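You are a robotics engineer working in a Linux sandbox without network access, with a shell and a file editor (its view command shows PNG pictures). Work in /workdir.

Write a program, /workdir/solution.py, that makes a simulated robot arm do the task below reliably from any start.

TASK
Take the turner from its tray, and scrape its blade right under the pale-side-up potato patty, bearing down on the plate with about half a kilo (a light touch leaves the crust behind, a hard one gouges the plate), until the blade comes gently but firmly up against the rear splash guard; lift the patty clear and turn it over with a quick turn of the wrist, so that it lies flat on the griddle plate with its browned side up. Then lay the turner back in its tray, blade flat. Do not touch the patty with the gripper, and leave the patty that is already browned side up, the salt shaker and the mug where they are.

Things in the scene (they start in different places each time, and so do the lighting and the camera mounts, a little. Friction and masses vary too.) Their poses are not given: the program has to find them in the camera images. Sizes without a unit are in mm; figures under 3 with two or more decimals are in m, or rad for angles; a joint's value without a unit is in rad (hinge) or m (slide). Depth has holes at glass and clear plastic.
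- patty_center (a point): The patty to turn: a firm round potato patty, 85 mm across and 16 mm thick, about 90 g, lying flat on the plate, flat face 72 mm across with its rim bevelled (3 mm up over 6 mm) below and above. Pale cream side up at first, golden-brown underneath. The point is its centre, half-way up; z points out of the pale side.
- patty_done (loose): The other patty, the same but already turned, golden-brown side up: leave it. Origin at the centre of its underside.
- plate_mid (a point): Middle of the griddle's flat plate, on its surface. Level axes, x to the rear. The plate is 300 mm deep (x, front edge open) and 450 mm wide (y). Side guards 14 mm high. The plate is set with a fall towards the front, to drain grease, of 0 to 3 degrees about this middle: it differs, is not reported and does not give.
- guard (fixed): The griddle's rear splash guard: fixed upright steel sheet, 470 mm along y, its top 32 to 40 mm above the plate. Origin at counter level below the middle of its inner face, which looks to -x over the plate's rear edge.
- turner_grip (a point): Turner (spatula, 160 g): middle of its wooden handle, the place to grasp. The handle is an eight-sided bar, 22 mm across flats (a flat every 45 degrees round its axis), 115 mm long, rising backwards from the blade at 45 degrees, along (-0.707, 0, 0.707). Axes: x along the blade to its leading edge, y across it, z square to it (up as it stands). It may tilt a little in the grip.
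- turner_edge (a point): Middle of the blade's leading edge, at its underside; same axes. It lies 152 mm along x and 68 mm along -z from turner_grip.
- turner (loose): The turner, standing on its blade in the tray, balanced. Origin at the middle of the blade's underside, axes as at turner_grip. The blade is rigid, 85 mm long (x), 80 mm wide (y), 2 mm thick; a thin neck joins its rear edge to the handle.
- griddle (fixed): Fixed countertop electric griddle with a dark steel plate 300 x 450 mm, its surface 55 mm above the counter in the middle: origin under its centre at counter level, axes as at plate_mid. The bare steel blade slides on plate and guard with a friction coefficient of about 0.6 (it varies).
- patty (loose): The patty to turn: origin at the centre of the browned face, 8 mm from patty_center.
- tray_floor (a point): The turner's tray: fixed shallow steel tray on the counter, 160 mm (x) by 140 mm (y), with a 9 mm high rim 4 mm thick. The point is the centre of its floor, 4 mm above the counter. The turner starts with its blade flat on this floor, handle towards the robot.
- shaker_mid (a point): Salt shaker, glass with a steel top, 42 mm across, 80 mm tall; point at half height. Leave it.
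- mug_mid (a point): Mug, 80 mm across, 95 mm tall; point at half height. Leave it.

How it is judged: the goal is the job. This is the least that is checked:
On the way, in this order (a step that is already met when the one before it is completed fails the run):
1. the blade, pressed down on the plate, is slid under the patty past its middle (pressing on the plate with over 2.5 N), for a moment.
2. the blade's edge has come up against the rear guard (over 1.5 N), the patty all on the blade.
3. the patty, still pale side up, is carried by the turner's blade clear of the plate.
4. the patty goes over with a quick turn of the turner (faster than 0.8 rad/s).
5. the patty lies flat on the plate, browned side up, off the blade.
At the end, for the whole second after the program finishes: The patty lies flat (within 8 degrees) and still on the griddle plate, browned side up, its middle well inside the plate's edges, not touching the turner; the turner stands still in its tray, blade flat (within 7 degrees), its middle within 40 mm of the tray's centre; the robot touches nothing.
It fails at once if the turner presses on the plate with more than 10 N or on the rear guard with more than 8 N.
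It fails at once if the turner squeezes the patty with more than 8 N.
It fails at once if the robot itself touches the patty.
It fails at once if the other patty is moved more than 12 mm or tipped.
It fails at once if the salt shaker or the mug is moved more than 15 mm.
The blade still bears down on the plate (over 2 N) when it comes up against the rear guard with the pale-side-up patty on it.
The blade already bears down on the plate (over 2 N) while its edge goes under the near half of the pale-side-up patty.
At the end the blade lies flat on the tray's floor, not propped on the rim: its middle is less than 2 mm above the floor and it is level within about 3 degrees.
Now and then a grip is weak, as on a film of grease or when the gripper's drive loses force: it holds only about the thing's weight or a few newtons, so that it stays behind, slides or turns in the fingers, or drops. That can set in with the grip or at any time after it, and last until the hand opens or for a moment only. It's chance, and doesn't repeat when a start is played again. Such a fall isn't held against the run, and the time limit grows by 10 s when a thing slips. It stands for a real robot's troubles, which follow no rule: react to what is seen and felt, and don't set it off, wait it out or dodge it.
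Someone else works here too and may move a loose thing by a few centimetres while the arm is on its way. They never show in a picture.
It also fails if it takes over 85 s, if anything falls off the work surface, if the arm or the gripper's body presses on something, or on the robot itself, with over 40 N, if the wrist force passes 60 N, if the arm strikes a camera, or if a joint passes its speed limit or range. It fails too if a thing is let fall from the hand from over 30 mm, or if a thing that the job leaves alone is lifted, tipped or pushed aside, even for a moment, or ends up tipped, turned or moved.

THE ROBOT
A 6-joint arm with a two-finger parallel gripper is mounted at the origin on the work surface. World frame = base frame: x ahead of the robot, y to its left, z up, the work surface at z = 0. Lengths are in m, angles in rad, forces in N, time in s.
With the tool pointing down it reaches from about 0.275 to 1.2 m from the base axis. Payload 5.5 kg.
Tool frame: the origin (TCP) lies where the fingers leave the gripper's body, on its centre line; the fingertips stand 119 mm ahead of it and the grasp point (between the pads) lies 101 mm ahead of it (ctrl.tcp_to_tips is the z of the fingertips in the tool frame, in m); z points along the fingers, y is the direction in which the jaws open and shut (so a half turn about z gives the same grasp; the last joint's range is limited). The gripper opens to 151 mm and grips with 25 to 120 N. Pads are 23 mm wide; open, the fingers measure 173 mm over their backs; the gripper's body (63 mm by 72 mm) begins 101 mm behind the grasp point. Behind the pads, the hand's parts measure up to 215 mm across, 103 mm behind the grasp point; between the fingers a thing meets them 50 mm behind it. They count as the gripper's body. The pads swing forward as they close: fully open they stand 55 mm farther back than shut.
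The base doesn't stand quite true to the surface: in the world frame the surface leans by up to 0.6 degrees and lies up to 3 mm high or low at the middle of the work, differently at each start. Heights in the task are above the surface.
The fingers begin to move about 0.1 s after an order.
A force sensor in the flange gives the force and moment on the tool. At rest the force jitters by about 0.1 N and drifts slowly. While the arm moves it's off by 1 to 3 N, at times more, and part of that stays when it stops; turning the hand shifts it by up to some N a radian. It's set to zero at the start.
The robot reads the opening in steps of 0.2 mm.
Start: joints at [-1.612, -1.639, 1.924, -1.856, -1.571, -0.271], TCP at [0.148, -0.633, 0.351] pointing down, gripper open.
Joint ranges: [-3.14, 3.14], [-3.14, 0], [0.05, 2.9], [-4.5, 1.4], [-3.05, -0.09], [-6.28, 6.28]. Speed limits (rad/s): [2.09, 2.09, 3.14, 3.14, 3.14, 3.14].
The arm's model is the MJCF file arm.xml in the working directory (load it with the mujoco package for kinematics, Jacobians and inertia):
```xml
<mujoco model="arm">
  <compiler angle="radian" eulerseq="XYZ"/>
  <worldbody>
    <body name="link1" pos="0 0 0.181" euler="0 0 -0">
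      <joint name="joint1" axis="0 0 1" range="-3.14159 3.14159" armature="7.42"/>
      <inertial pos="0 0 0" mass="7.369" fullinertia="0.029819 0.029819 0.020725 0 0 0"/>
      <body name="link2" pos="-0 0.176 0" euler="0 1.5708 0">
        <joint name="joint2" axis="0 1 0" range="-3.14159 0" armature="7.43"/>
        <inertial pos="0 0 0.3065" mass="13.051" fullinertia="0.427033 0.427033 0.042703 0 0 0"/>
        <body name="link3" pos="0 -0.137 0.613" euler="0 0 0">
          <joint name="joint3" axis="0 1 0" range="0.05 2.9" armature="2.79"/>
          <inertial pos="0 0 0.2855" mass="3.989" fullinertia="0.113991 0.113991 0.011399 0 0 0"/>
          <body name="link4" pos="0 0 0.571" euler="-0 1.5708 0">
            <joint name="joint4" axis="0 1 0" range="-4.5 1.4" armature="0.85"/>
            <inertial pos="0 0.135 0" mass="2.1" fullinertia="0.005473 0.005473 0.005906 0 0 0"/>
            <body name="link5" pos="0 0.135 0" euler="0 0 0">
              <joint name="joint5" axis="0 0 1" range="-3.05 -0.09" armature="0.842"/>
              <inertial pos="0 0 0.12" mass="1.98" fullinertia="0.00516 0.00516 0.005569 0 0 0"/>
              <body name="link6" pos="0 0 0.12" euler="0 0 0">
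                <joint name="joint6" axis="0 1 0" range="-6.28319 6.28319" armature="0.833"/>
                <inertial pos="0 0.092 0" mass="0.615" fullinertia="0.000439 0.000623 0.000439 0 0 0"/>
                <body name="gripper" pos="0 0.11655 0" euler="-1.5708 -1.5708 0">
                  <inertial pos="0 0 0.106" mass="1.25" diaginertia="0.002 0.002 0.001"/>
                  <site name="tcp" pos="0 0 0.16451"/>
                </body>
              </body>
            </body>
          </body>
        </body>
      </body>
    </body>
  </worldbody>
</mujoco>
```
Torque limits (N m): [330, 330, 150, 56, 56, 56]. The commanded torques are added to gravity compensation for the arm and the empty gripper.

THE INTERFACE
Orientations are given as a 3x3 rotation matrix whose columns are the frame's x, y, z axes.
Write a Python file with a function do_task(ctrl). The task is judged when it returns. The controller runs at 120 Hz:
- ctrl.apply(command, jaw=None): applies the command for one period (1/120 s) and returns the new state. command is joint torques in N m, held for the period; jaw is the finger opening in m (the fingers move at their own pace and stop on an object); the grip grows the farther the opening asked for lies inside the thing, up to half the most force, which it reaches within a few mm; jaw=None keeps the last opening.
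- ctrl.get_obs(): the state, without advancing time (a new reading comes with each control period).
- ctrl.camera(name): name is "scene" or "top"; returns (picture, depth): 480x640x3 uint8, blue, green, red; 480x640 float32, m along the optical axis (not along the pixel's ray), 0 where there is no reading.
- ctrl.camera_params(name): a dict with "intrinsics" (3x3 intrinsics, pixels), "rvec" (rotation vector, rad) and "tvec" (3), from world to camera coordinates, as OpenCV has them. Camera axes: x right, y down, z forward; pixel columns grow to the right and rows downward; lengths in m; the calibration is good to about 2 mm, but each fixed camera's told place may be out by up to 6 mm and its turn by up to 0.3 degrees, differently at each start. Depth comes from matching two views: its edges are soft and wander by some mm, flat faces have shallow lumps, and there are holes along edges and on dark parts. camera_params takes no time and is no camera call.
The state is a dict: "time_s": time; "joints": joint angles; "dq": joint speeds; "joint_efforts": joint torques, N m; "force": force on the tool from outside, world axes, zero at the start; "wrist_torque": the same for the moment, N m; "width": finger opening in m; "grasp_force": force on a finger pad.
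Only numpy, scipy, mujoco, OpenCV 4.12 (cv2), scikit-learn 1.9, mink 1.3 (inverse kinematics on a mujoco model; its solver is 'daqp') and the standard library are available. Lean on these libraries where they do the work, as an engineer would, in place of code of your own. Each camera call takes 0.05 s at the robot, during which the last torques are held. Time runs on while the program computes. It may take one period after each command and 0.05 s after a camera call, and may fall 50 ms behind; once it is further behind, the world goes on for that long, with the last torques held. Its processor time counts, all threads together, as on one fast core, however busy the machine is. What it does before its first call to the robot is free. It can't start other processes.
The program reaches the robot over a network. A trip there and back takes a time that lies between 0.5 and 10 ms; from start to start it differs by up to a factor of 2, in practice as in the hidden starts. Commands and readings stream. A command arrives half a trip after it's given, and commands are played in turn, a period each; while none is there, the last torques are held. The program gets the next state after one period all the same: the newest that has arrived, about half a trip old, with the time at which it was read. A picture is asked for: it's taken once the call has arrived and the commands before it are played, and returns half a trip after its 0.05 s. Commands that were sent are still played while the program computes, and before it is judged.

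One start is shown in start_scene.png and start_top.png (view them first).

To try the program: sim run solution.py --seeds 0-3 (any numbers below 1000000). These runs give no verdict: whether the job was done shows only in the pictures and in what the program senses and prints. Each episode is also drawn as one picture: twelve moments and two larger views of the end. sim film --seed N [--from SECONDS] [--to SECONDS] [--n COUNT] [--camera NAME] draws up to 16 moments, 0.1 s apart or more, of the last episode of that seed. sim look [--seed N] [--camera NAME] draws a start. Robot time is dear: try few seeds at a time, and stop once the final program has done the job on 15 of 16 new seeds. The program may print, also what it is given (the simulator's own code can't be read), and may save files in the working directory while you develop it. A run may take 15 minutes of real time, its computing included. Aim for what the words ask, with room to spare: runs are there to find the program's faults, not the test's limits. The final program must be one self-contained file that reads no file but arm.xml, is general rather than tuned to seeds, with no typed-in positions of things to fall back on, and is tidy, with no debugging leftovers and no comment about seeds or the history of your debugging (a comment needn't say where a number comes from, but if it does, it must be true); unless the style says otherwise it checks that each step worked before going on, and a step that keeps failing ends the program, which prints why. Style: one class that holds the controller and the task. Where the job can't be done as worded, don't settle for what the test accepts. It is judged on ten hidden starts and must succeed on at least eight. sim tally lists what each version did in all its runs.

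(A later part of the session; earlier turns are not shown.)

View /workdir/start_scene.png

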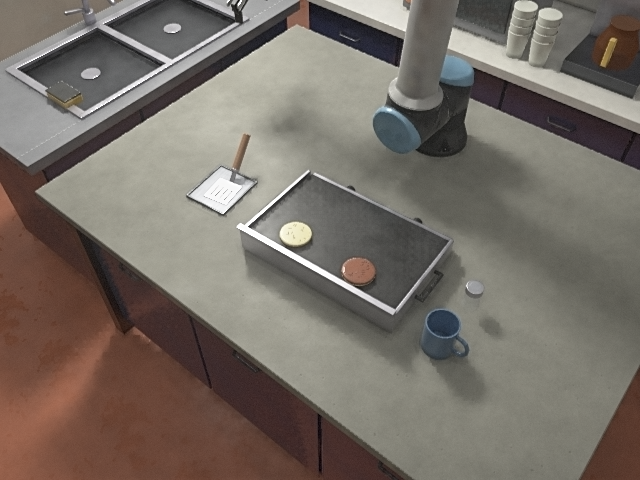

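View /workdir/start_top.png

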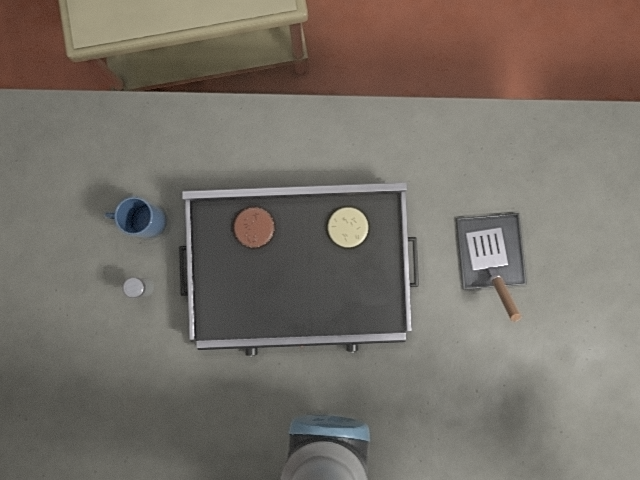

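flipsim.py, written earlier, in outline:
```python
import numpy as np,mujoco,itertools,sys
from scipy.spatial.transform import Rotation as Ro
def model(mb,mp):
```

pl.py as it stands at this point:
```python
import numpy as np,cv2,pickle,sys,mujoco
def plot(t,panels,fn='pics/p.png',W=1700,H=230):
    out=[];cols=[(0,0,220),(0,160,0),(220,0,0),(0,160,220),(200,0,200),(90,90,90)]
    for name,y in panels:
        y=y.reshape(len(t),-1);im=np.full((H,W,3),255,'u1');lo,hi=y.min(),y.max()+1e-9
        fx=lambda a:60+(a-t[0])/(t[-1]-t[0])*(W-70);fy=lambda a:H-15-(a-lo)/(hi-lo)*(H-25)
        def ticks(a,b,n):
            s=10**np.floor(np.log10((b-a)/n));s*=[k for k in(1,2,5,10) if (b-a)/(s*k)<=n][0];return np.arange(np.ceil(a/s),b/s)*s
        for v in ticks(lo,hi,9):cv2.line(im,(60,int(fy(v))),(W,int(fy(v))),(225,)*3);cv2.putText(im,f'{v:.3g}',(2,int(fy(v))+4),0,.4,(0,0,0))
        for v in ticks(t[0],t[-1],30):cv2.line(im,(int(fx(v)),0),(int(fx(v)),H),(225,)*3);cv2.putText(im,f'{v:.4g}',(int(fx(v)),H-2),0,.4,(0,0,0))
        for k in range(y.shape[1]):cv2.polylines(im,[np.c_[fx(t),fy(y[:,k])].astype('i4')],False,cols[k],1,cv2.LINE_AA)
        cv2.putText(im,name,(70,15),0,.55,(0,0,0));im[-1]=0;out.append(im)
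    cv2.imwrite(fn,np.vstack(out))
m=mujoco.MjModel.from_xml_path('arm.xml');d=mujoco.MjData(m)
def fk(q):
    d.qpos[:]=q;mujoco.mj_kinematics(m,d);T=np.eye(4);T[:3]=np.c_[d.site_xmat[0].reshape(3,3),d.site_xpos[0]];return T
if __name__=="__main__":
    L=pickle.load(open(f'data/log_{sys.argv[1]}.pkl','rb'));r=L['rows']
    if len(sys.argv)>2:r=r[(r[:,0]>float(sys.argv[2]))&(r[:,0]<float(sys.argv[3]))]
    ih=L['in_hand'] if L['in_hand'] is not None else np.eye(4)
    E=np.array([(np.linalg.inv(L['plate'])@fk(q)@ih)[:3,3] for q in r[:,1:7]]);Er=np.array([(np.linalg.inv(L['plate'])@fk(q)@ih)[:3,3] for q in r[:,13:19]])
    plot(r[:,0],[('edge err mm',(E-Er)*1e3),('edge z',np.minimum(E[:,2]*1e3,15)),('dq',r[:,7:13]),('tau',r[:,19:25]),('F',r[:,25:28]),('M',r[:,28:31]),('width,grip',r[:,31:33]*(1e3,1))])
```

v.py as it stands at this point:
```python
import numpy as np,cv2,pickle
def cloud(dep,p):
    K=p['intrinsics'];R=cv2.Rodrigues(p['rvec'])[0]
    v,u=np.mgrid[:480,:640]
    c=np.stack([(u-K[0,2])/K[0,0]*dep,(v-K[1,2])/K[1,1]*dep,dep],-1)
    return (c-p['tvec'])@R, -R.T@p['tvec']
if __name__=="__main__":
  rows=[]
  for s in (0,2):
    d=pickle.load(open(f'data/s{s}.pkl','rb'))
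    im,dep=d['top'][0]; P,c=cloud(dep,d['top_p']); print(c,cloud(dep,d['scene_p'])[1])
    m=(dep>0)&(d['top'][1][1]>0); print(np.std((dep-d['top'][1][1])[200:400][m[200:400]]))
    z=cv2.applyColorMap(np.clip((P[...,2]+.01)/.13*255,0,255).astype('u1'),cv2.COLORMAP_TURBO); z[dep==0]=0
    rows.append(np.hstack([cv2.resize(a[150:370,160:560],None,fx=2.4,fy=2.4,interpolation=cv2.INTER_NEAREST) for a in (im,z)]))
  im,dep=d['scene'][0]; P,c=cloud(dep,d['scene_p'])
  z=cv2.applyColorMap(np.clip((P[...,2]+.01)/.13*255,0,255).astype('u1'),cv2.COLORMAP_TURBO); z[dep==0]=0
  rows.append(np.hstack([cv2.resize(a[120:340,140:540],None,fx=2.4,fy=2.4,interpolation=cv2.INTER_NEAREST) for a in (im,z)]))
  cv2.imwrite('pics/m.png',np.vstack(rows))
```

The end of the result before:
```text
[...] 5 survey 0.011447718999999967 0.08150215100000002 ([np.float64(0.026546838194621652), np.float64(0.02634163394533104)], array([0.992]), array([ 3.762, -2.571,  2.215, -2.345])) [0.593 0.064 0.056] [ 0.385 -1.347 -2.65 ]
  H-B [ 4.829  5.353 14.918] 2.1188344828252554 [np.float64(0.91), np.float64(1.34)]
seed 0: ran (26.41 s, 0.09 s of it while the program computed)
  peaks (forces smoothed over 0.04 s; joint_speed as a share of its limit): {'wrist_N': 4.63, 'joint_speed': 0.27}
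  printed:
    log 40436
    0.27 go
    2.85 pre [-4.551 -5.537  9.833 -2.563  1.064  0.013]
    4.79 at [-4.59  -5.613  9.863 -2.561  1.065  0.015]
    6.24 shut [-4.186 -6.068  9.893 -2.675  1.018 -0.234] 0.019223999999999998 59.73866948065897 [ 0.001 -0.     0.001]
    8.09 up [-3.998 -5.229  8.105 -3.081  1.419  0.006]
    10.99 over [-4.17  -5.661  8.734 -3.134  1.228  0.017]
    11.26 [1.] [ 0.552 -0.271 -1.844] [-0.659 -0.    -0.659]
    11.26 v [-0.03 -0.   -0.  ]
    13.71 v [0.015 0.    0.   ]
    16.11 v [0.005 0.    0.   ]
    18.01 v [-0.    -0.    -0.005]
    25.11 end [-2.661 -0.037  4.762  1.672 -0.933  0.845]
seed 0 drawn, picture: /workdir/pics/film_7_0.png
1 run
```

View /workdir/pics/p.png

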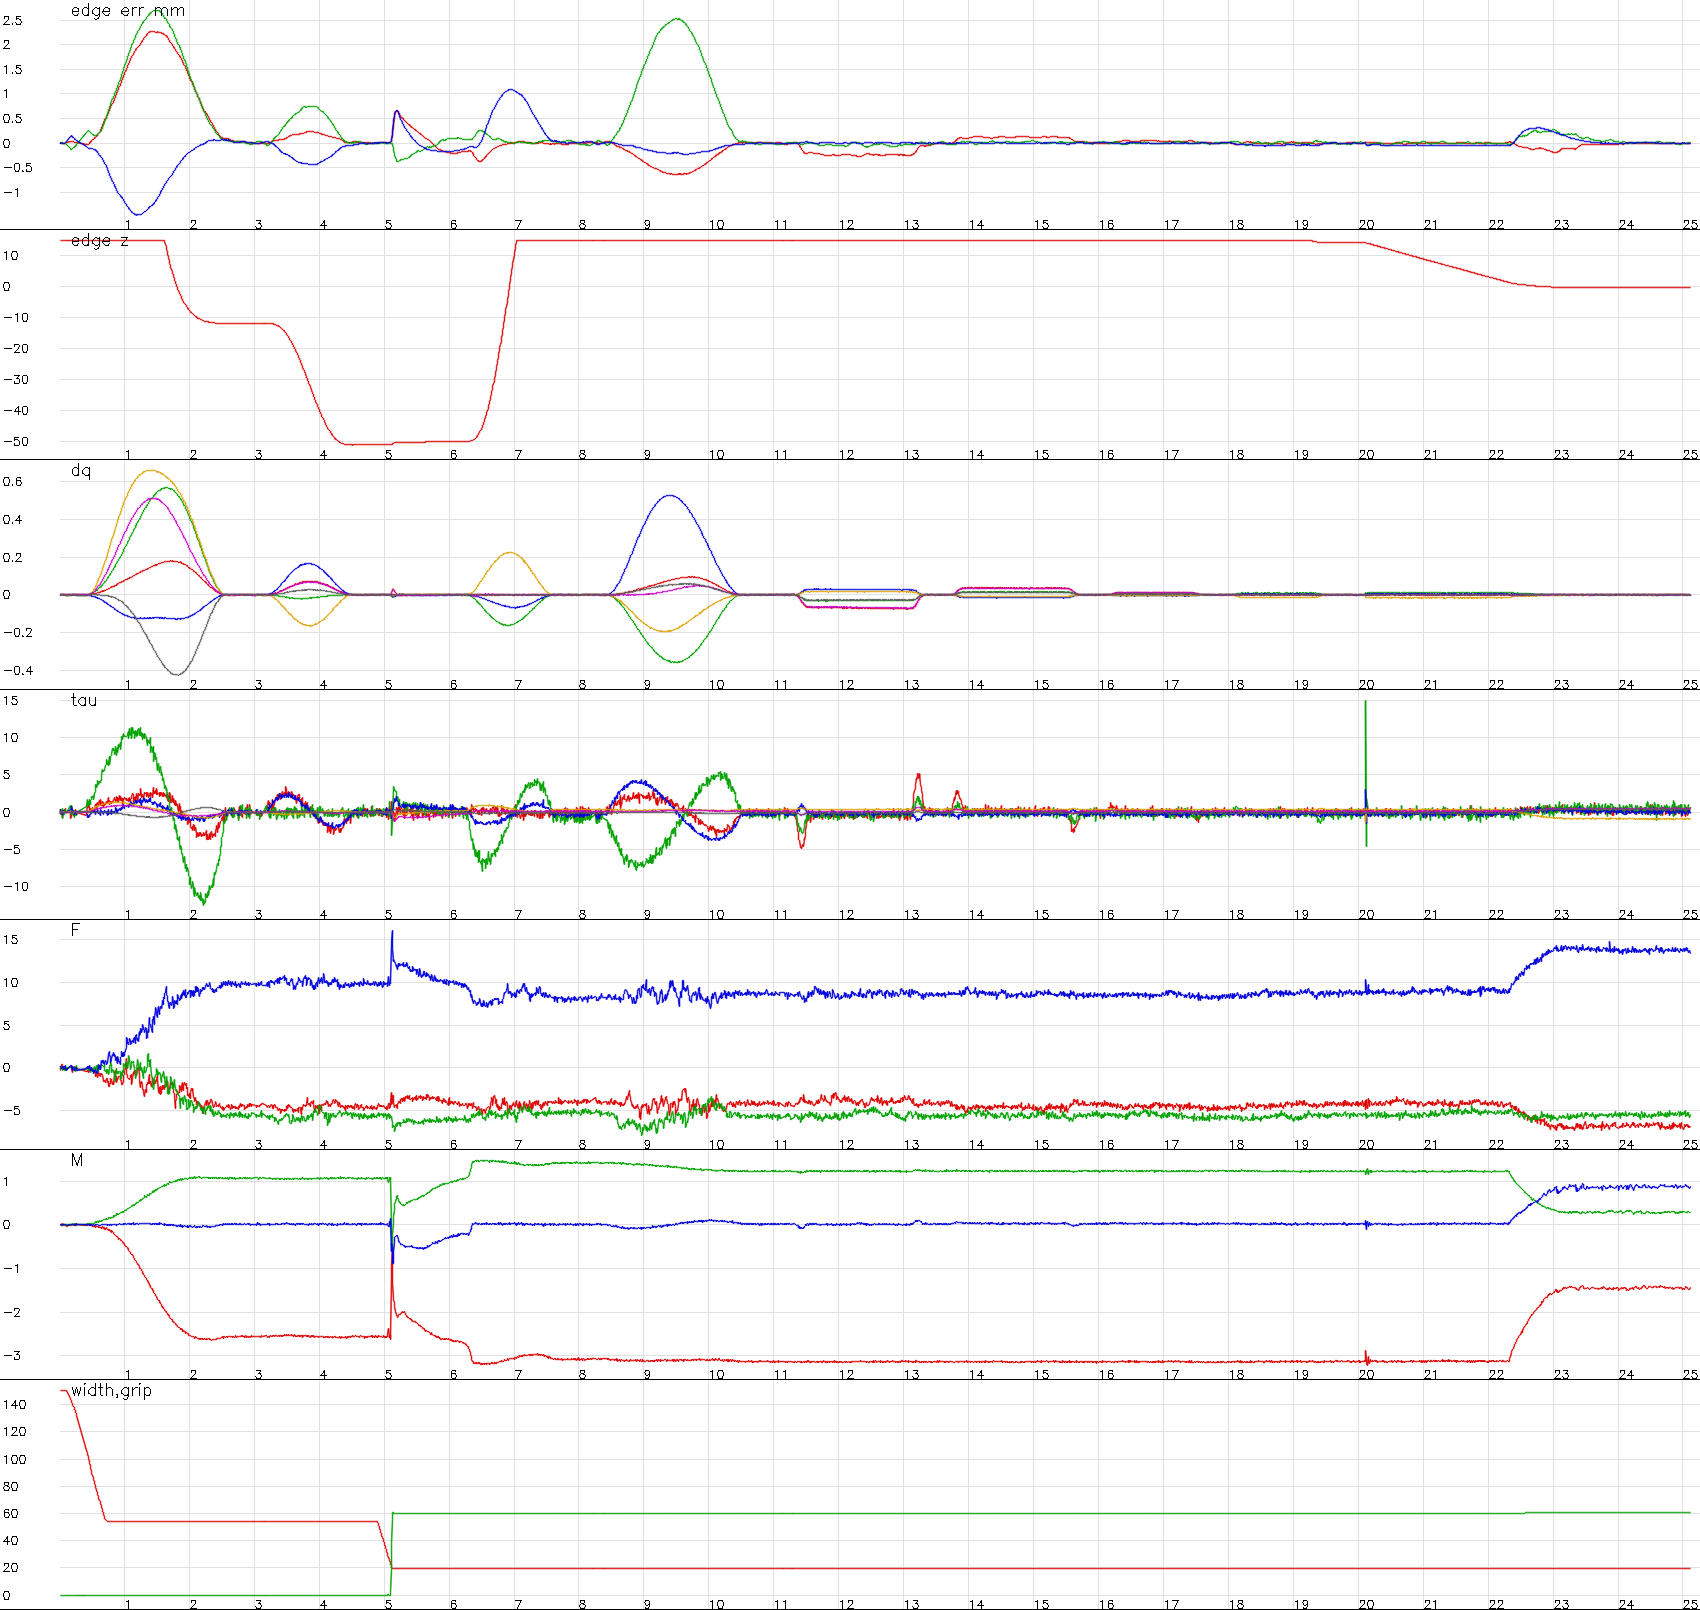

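```bash
cd /workdir; cat > e2.py <<'E'
def main(r):
    P=lambda *a:print(round(r.obs['time_s'],2),*a)
    r.look();r.survey();T=r.find_turner()
    T=frame(place(r.counter,local(r.counter,T[:3,3])*(1,1,0)+.004*Z),T[:3,0],r.counter[:3,2])
    T,_=r.fit(T,TURNER[1:],r.cameras.values(),SLIDE)
    H=pose(.003*Z)@T@HAND_ON_TURNER
    r.move(pose(.02*Z)@H@pose(-.07*Z))
    r.move(H,speed=.08);z=r.hold(.2)
    for i in range(150): r.jaw=max(JAW_SHUT,r.jaw-.05*DT);r.step(pose(np.clip((r.wrench-z)[:3]*.001,-.02,.02)*DT)@r.target)
    r.in_hand=np.linalg.inv(HAND_ON_TURNER)
    r.move(pose(.1*Z)@r.target,speed=.1)
    p=local(r.plate,r.find_patties(r.top)[0][0])
    G=r.plate@pose((p[0]-.065,p[1],.012),.055*Y);r.move(pose(.03*Z)@G,r.in_hand);r.move(G,r.in_hand);r.look()
    B,seen=r.fit(G,TURNER[1:],r.cameras.values(),np.r_[np.eye(6)[:3]*.02,[np.r_[0,0,0,.1*JAW_AXIS]]],(9,5,3,2));D=np.linalg.inv(G)@B;P(seen,D[:3,3]*1e3,np.degrees(turn_of(D)))
    r.in_hand=r.in_hand@D;r.move(G,r.in_hand);r.hold(.2);z=r.hold(.3);R=r.plate[:3,:3];r.extra=z
    lever=(G[:3,3]-place(r.target,-.281*Z))@R;P(lever)
    v=np.zeros(3);n=0;done=0;base=[]
    for i in range(2000):
        M=(r.wrench-z)[3:]@R;press,push=M[0]/lever[1],M[2]/lever[1];e=local(r.plate,(r.target@r.in_hand)[:3,3])
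        n+=press>4;vx=0
        if n>50:
            if p[0]-.057<e[0]<p[0]-.045:base.append(push)
            vx=np.clip((.143-e[0])*2,.005,.025)
            if e[0]>p[0]-.045:
                vx=min(vx,(np.mean(base)+4-push)*(.01 if e[0]<.14 else .002));done+=push>np.mean(base)+3.3
        if i%40==0 and n:P(e*1e3,np.array([press,push,(-lever[2]*M[2]-lever[0]*M[0])/M[1]-lever[1]]),(r.wrench-z)[:3]@R)
        v+=.25*(np.r_[vx,0,.0012*(press-4.7)]-v);r.step(pose(R@v*DT)@r.target)
        if done>60:break
    r.move(pose(R@(-.003,0,.002))@r.target);r.move(pose(R@(-.015,0,.03))@r.target,speed=.05);r.look()
    piv=np.array([-.02,-.09,.03]);F=lambda a,h:r.plate@pose(np.r_[piv[:2],h],-a*X)@pose(-BLADE_SIDE)
    r.move(F(0,.03),r.in_hand,speed=.1);r.move(F(0,.012),r.in_hand,speed=.05);r.look();P('roll')
    a=0;hi=np.linalg.inv(r.in_hand)
    for i in range(1030):
        a+=.2*DT*ease(i/30)*ease((1030-i)/30);r.step(F(a,.012)@hi)
    r.hold(.5);r.look()
E
cat core.py e2.py log.py > t.py; sim run t.py --seeds 0; python pl.py 40436 10 34; sim film --seed 0 --from 13 --to 33 --camera scene
```

View /workdir/pics/p.png

```text
seed 0: ran (35.21 s, 0.11 s of it while the program computed)
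  peaks (forces smoothed over 0.04 s; joint_speed as a share of its limit): {'wrist_N': 8.26, 'joint_speed': 0.27}
  printed:
    log 40436
    9.2 [1.] [ 0.411 -0.503 -2.95 ] [-0.875  0.    -0.875]
    10.12 [ 0.239  0.36  -0.18 ]
    13.12 [  23.999 -113.442   -1.997] [ 4.822  2.922 -0.047] [-2.375  0.917  5.309]
    13.46 [  27.335 -113.442   -1.965] [ 4.759  2.716 -0.047] [-3.11   1.124  5.463]
    13.79 [  35.665 -113.442   -1.962] [ 4.701  2.576 -0.045] [-2.803  0.453  5.231]
    14.12 [  43.999 -113.442   -1.953] [ 4.743  2.596 -0.046] [-2.909  0.67   5.38 ]
    14.46 [  52.332 -113.442   -1.914] [ 4.796  3.179 -0.056] [-3.353  0.254  5.025]
    14.79 [  60.665 -113.442   -1.88 ] [ 4.842  3.224 -0.056] [-3.337  0.548  5.308]
    15.12 [  68.999 -113.442   -1.835] [ 4.841  3.483 -0.064] [-3.998  0.69   5.474]
    15.46 [  77.332 -113.442   -1.85 ] [ 4.564  3.137 -0.063] [-3.187  0.702  5.148]
    15.79 [  85.665 -113.442   -1.862] [ 4.742  3.327 -0.061] [-2.979  0.869  4.96 ]
    16.12 [  93.999 -113.442   -1.83 ] [ 4.791  3.563 -0.067] [-3.508  0.738  5.094]
    16.46 [ 102.332 -113.442   -1.787] [ 4.742  3.712 -0.069] [-4.091  0.195  5.22 ]
    16.79 [ 110.665 -113.442   -1.745] [ 4.797  4.04  -0.075] [-4.383  0.616  4.925]
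    17.12 [ 118.678 -113.442   -1.696] [ 4.623  3.928 -0.09 ] [-3.955  0.805  5.703]
    17.46 [ 126.836 -113.442   -1.707] [ 4.708  4.186 -0.095] [-4.557  0.272  4.779]
    17.79 [ 134.47  -113.442   -1.719] [ 4.543  4.101 -0.107] [-4.531  0.758  4.852]
    18.12 [ 138.81  -113.442   -1.715] [ 4.675  4.137 -0.105] [-4.104  0.906  5.209]
    18.46 [ 140.913 -113.442   -1.73 ] [ 4.714  4.167 -0.109] [-4.354  0.439  5.187]
    18.79 [ 142.545 -113.442   -1.74 ] [ 4.716  4.195 -0.11 ] [-4.388  0.57   5.194]
    19.12 [ 144.181 -113.442   -1.75 ] [ 4.627  4.056 -0.104] [-3.971  0.249  5.214]
    19.46 [ 145.813 -113.442   -1.757] [ 4.565  4.095 -0.108] [-4.366  0.683  4.975]
    19.79 [ 147.174 -113.442   -1.669] [ 5.453  5.686 -0.128] [-5.865  0.851  6.073]
    20.12 [ 147.366 -113.442   -1.327] [ 5.481  6.924 -0.254] [-7.21   0.92   6.111]
    24.45 roll
seed 0 drawn, picture: /workdir/pics/film_8_0.png
1 run
picture: /workdir/pics/part_0_0.png
```

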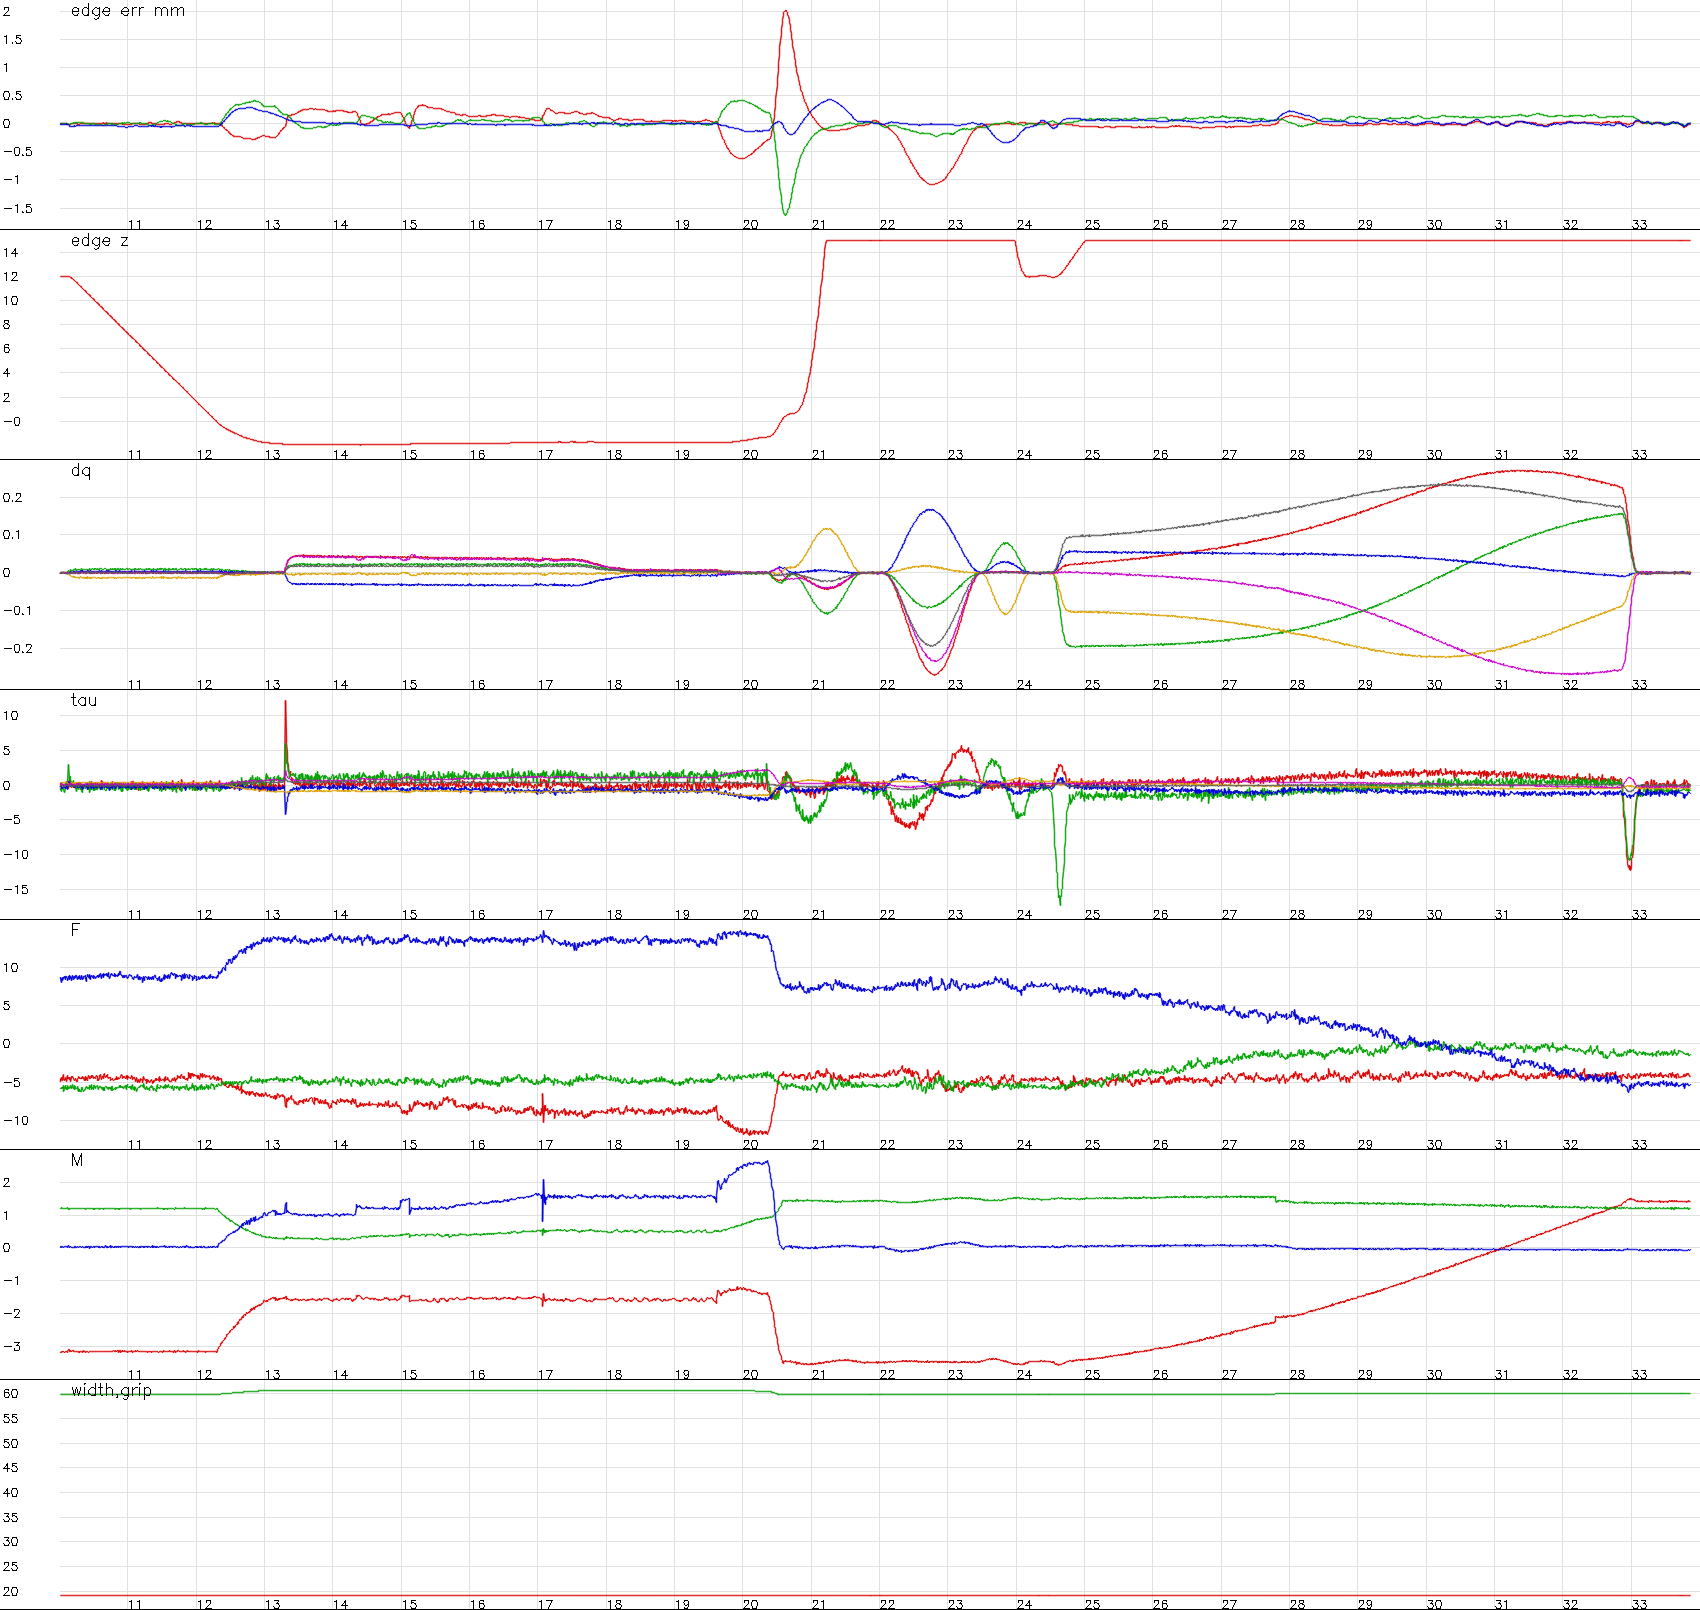

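View /workdir/pics/part_0_0.png

```bash
cd /workdir; cat > pics.py <<'E'
import pickle,sys,cv2,numpy as np
L=pickle.load(open(f'data/log_{sys.argv[1]}.pkl','rb'));a,b=map(float,sys.argv[2:4]);o={'top':[],'scene':[]}
for t,n,im,_ in L['pics']:
    if a<=t<=b:
        c=cv2.resize(im[130:410,170:590] if n=='top' else im[70:350,100:520],None,fx=1.2,fy=1.2,interpolation=cv2.INTER_CUBIC);cv2.putText(c,f'{t:.1f}',(5,20),0,.6,(0,255,255),2);o[n].append(c)
c=[np.vstack(p) for p in zip(o['top'],o['scene'])];c+=[c[0]*0]*(-len(c)%4)
cv2.imwrite('pics/m.png',np.vstack([np.hstack(c[i:i+4]) for i in range(0,len(c),4)]))
E
python pics.py 40436 5 40
```

View /workdir/pics/m.png

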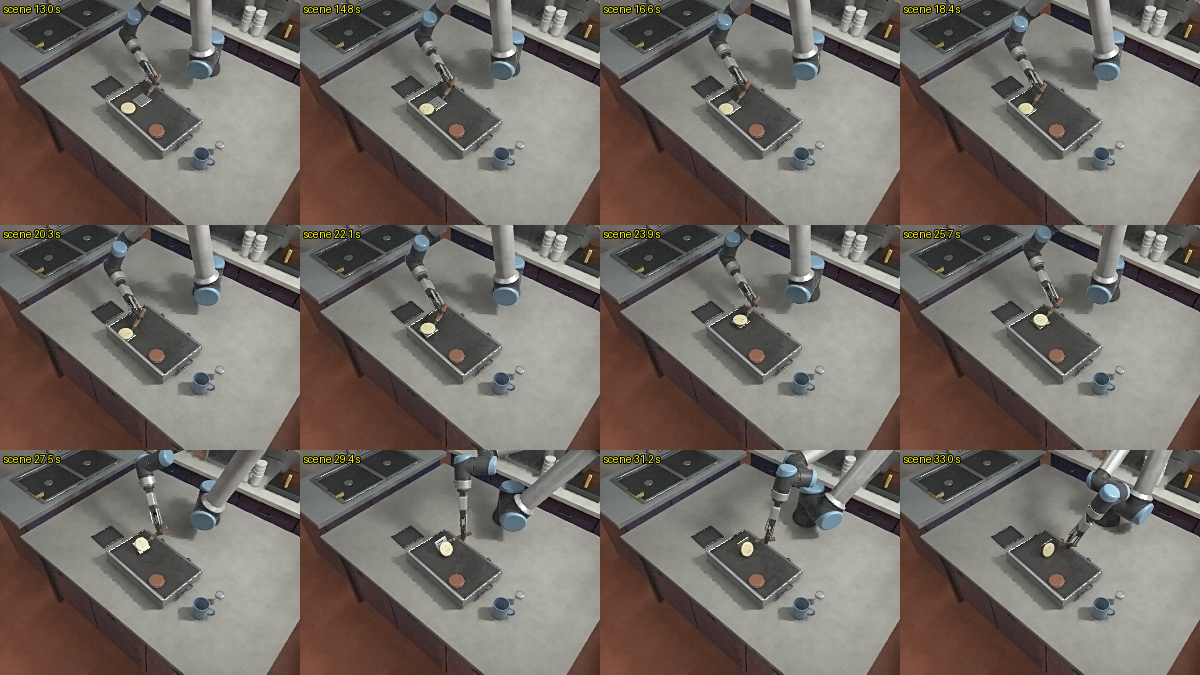

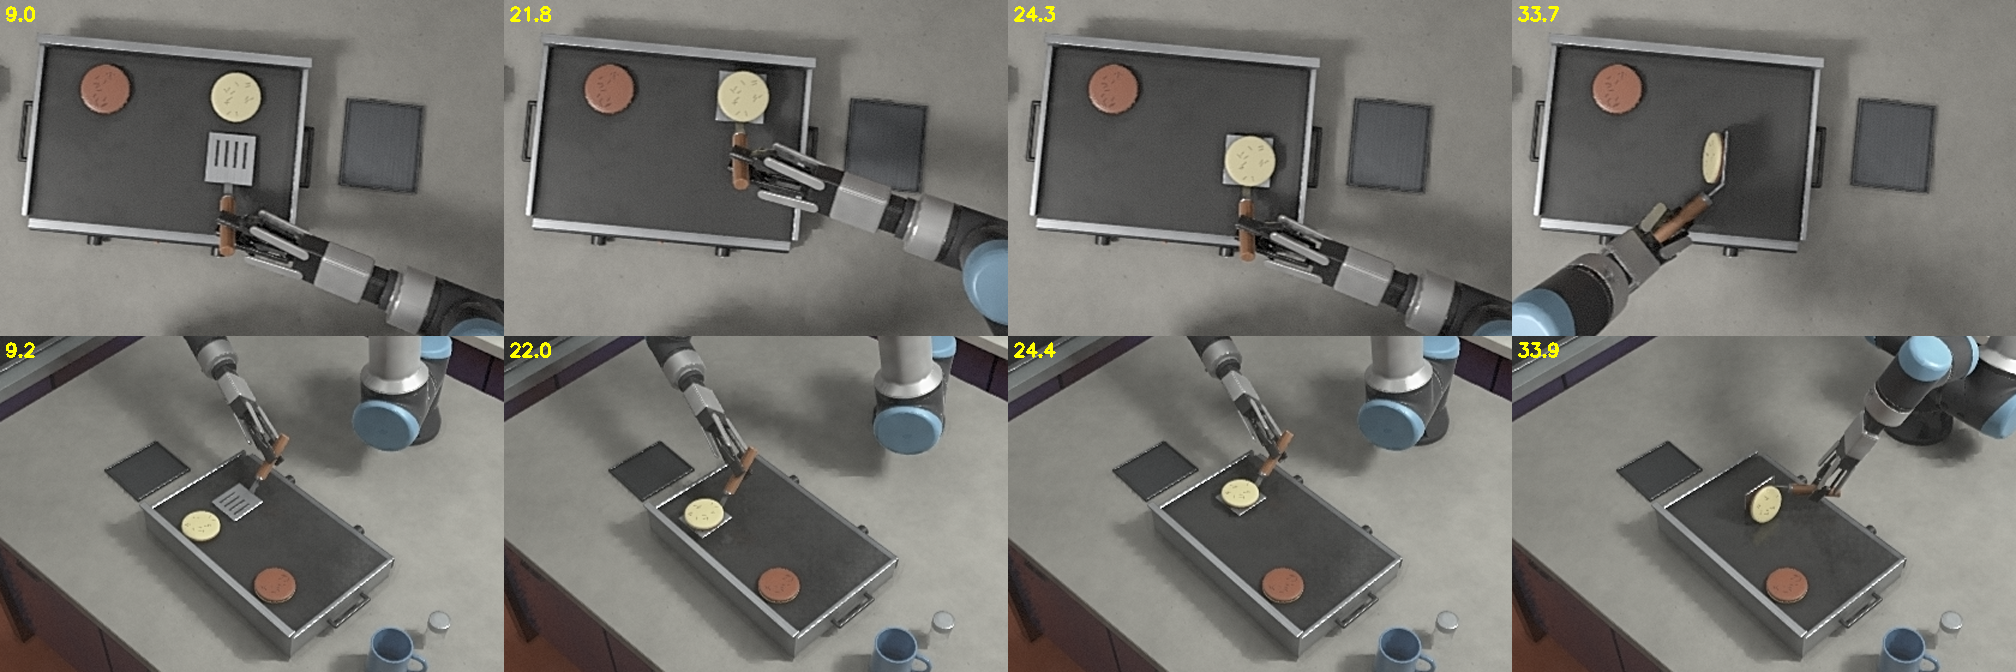

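```bash
cd /workdir; cat > flip2.py <<'E'
from flipsim import *
from multiprocessing import Pool
ease=lambda x:(lambda u:u**3*(10-15*u+6*u*u))(np.clip(x,0,1))
def traj(w,end,h,push,p0,ta=.4):
    end=np.radians(end);T=end/w+ta
    t=np.arange(0,T+1.,.002);v=ease(t/ta)*ease((T-t)/ta);a=np.cumsum(v);a*=end/a[-1]
    y=push*ease((a-p0)/(2.3-p0))
    z=h+.01*np.logaddexp(0,-(.029*np.sin(a)+.117*np.cos(a)-.004)/.01)
    return np.c_[y,z,a]
def run(m,off,Q):
    d=mujoco.MjData(m);dQ=np.gradient(Q,.002,axis=0)
    d.qpos[3:6]=0,-.04+off,Q[0,1]+.0101;d.qpos[6:]=np.cos(off*9),0,0,np.sin(off*9);wo=[];con=0
    for q,dq in zip(Q,dQ):
        d.qpos[:3]=q;d.qvel[:3]=dq;mujoco.mj_step(m,d);u=d.xmat[2][8]
        if d.ncon and (d.contact.geom==1).any():con=u
        if len(wo)<3 and u<(0,-.5,-.85)[len(wo)]:wo.append(dq[2])
    return u<-.98,d.qpos[4],d.qpos[3],*(wo+[0,0,0])[:3],con
M={(a,b):model(a,b) for a in(.35,.45,.6,.85) for b in(.35,.45,.6,.85)}
def f(p):
    Q=traj(*p);r=np.array([run(m,o,Q) for m in M.values() for o in(-.005,0,.005)]);ok=r[:,0]>0
    return ' '.join(map(str,(p,'ok',ok.sum(),'y',np.round([r[ok,1].min(),np.median(r[ok,1]),r[ok,1].max()],3),'w',r[ok,3:6].min(0).round(2),np.median(r[ok,3:],0).round(2),[list(M)[i//3] for i in np.where(~ok)[0]][-3:])))
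with Pool(4) as P:
    for s in P.map(f,itertools.product((1.1,1.4),(128,),(.004,.008),(.015,.03),(.2,.6,1.))):print(s)
E
python flip2.py
```

```text
(1.1, 128, 0.004, 0.015, 0.2) ok 39 y [0.069 0.073 0.089] w [1.1  1.07 0.93] [1.1  1.1  1.1  0.12] [(0.45, 0.35), (0.45, 0.35), (0.6, 0.35)]
(1.1, 128, 0.004, 0.015, 0.6) ok 40 y [0.064 0.071 0.087] w [1.1  1.1  1.06] [1.1  1.1  1.1  0.07] [(0.45, 0.35), (0.45, 0.35), (0.6, 0.35)]
(1.1, 128, 0.004, 0.015, 1.0) ok 41 y [0.066 0.071 0.103] w [1.1 0.  0. ] [1.1  1.1  1.1  0.12] [(0.45, 0.35), (0.45, 0.35), (0.6, 0.35)]
(1.1, 128, 0.004, 0.03, 0.2) ok 40 y [0.078 0.083 0.101] w [1.1  1.1  1.06] [ 1.1   1.1   1.1  -0.18] [(0.45, 0.35), (0.45, 0.35), (0.6, 0.35)]
(1.1, 128, 0.004, 0.03, 0.6) ok 40 y [0.074 0.079 0.088] w [1.1 1.1 1.1] [ 1.1   1.1   1.1  -0.23] [(0.45, 0.35), (0.45, 0.35), (0.6, 0.35)]
(1.1, 128, 0.004, 0.03, 1.0) ok 41 y [0.071 0.077 0.104] w [1.1  1.08 0.94] [ 1.1  1.1  1.1 -0.3] [(0.45, 0.35), (0.45, 0.35), (0.6, 0.35)]
(1.1, 128, 0.008, 0.015, 0.2) ok 35 y [0.067 0.077 0.102] w [1.1  0.04 0.  ] [1.1  1.1  1.1  0.13] [(0.6, 0.35), (0.6, 0.35), (0.6, 0.35)]
(1.1, 128, 0.008, 0.015, 0.6) ok 35 y [0.066 0.076 0.104] w [1.1  0.01 0.  ] [1.1  1.1  1.1  0.13] [(0.6, 0.35), (0.6, 0.35), (0.6, 0.35)]
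(1.1, 128, 0.008, 0.015, 1.0) ok 36 y [0.064 0.076 0.101] w [1.1  0.21 0.04] [1.1  1.1  1.1  0.13] [(0.45, 0.45), (0.6, 0.35), (0.6, 0.35)]
(1.1, 128, 0.008, 0.03, 0.2) ok 36 y [0.08  0.083 0.098] w [1.1 1.1 1.1] [ 1.1   1.1   1.1  -0.16] [(0.45, 0.45), (0.6, 0.35), (0.6, 0.35)]
(1.1, 128, 0.008, 0.03, 0.6) ok 35 y [0.074 0.079 0.103] w [1.1  1.1  1.06] [ 1.1   1.1   1.1  -0.19] [(0.6, 0.35), (0.6, 0.35), (0.6, 0.35)]
(1.1, 128, 0.008, 0.03, 1.0) ok 36 y [0.075 0.077 0.099] w [1.1  1.04 0.86] [ 1.1   1.1   1.1  -0.22] [(0.45, 0.45), (0.6, 0.35), (0.6, 0.35)]
(1.4, 128, 0.004, 0.015, 0.2) ok 41 y [0.069 0.073 0.092] w [1.4  1.22 0.91] [1.4  1.4  1.4  0.04] [(0.45, 0.35), (0.45, 0.35), (0.45, 0.35)]
(1.4, 128, 0.004, 0.015, 0.6) ok 42 y [0.065 0.071 0.094] w [1.4  1.07 0.72] [ 1.4   1.4   1.4  -0.09] [(0.45, 0.35), (0.45, 0.35), (0.6, 0.35)]
(1.4, 128, 0.004, 0.015, 1.0) ok 43 y [0.065 0.07  0.093] w [1.4  1.1  0.74] [1.4  1.4  1.4  0.12] [(0.35, 0.35), (0.45, 0.35), (0.45, 0.35)]
(1.4, 128, 0.004, 0.03, 0.2) ok 42 y [0.08  0.084 0.109] w [1.4  1.03 0.67] [ 1.4   1.4   1.4  -0.21] [(0.45, 0.35), (0.45, 0.35), (0.6, 0.35)]
(1.4, 128, 0.004, 0.03, 0.6) ok 43 y [0.076 0.08  0.096] w [1.4  1.4  1.31] [ 1.4   1.4   1.4  -0.27] [(0.35, 0.35), (0.45, 0.35), (0.45, 0.35)]
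(1.4, 128, 0.004, 0.03, 1.0) ok 43 y [0.072 0.078 0.093] w [1.4 1.4 1.3] [ 1.4   1.4   1.4  -0.32] [(0.35, 0.35), (0.45, 0.35), (0.45, 0.35)]
(1.4, 128, 0.008, 0.015, 0.2) ok 38 y [0.071 0.077 0.109] w [0.13 0.   0.  ] [1.4  1.4  1.38 0.14] [(0.45, 0.45), (0.6, 0.35), (0.6, 0.35)]
(1.4, 128, 0.008, 0.015, 0.6) ok 40 y [0.069 0.074 0.103] w [1.38 0.02 0.  ] [1.4  1.4  1.4  0.13] [(0.45, 0.35), (0.45, 0.35), (0.45, 0.45)]
(1.4, 128, 0.008, 0.015, 1.0) ok 38 y [0.066 0.074 0.103] w [1.37 0.09 0.  ] [1.4  1.4  1.38 0.14] [(0.45, 0.45), (0.6, 0.35), (0.6, 0.35)]
(1.4, 128, 0.008, 0.03, 0.2) ok 37 y [0.08  0.084 0.097] w [1.4 1.4 1.3] [ 1.4   1.4   1.4  -0.17] [(0.45, 0.35), (0.6, 0.35), (0.6, 0.35)]
(1.4, 128, 0.008, 0.03, 0.6) ok 40 y [0.077 0.081 0.109] w [1.4  1.   0.61] [ 1.4   1.4   1.4  -0.22] [(0.45, 0.35), (0.45, 0.35), (0.6, 0.35)]
(1.4, 128, 0.008, 0.03, 1.0) ok 38 y [0.072 0.077 0.101] w [1.4  1.23 0.94] [ 1.4   1.4   1.4  -0.23] [(0.45, 0.45), (0.6, 0.35), (0.6, 0.35)]
```

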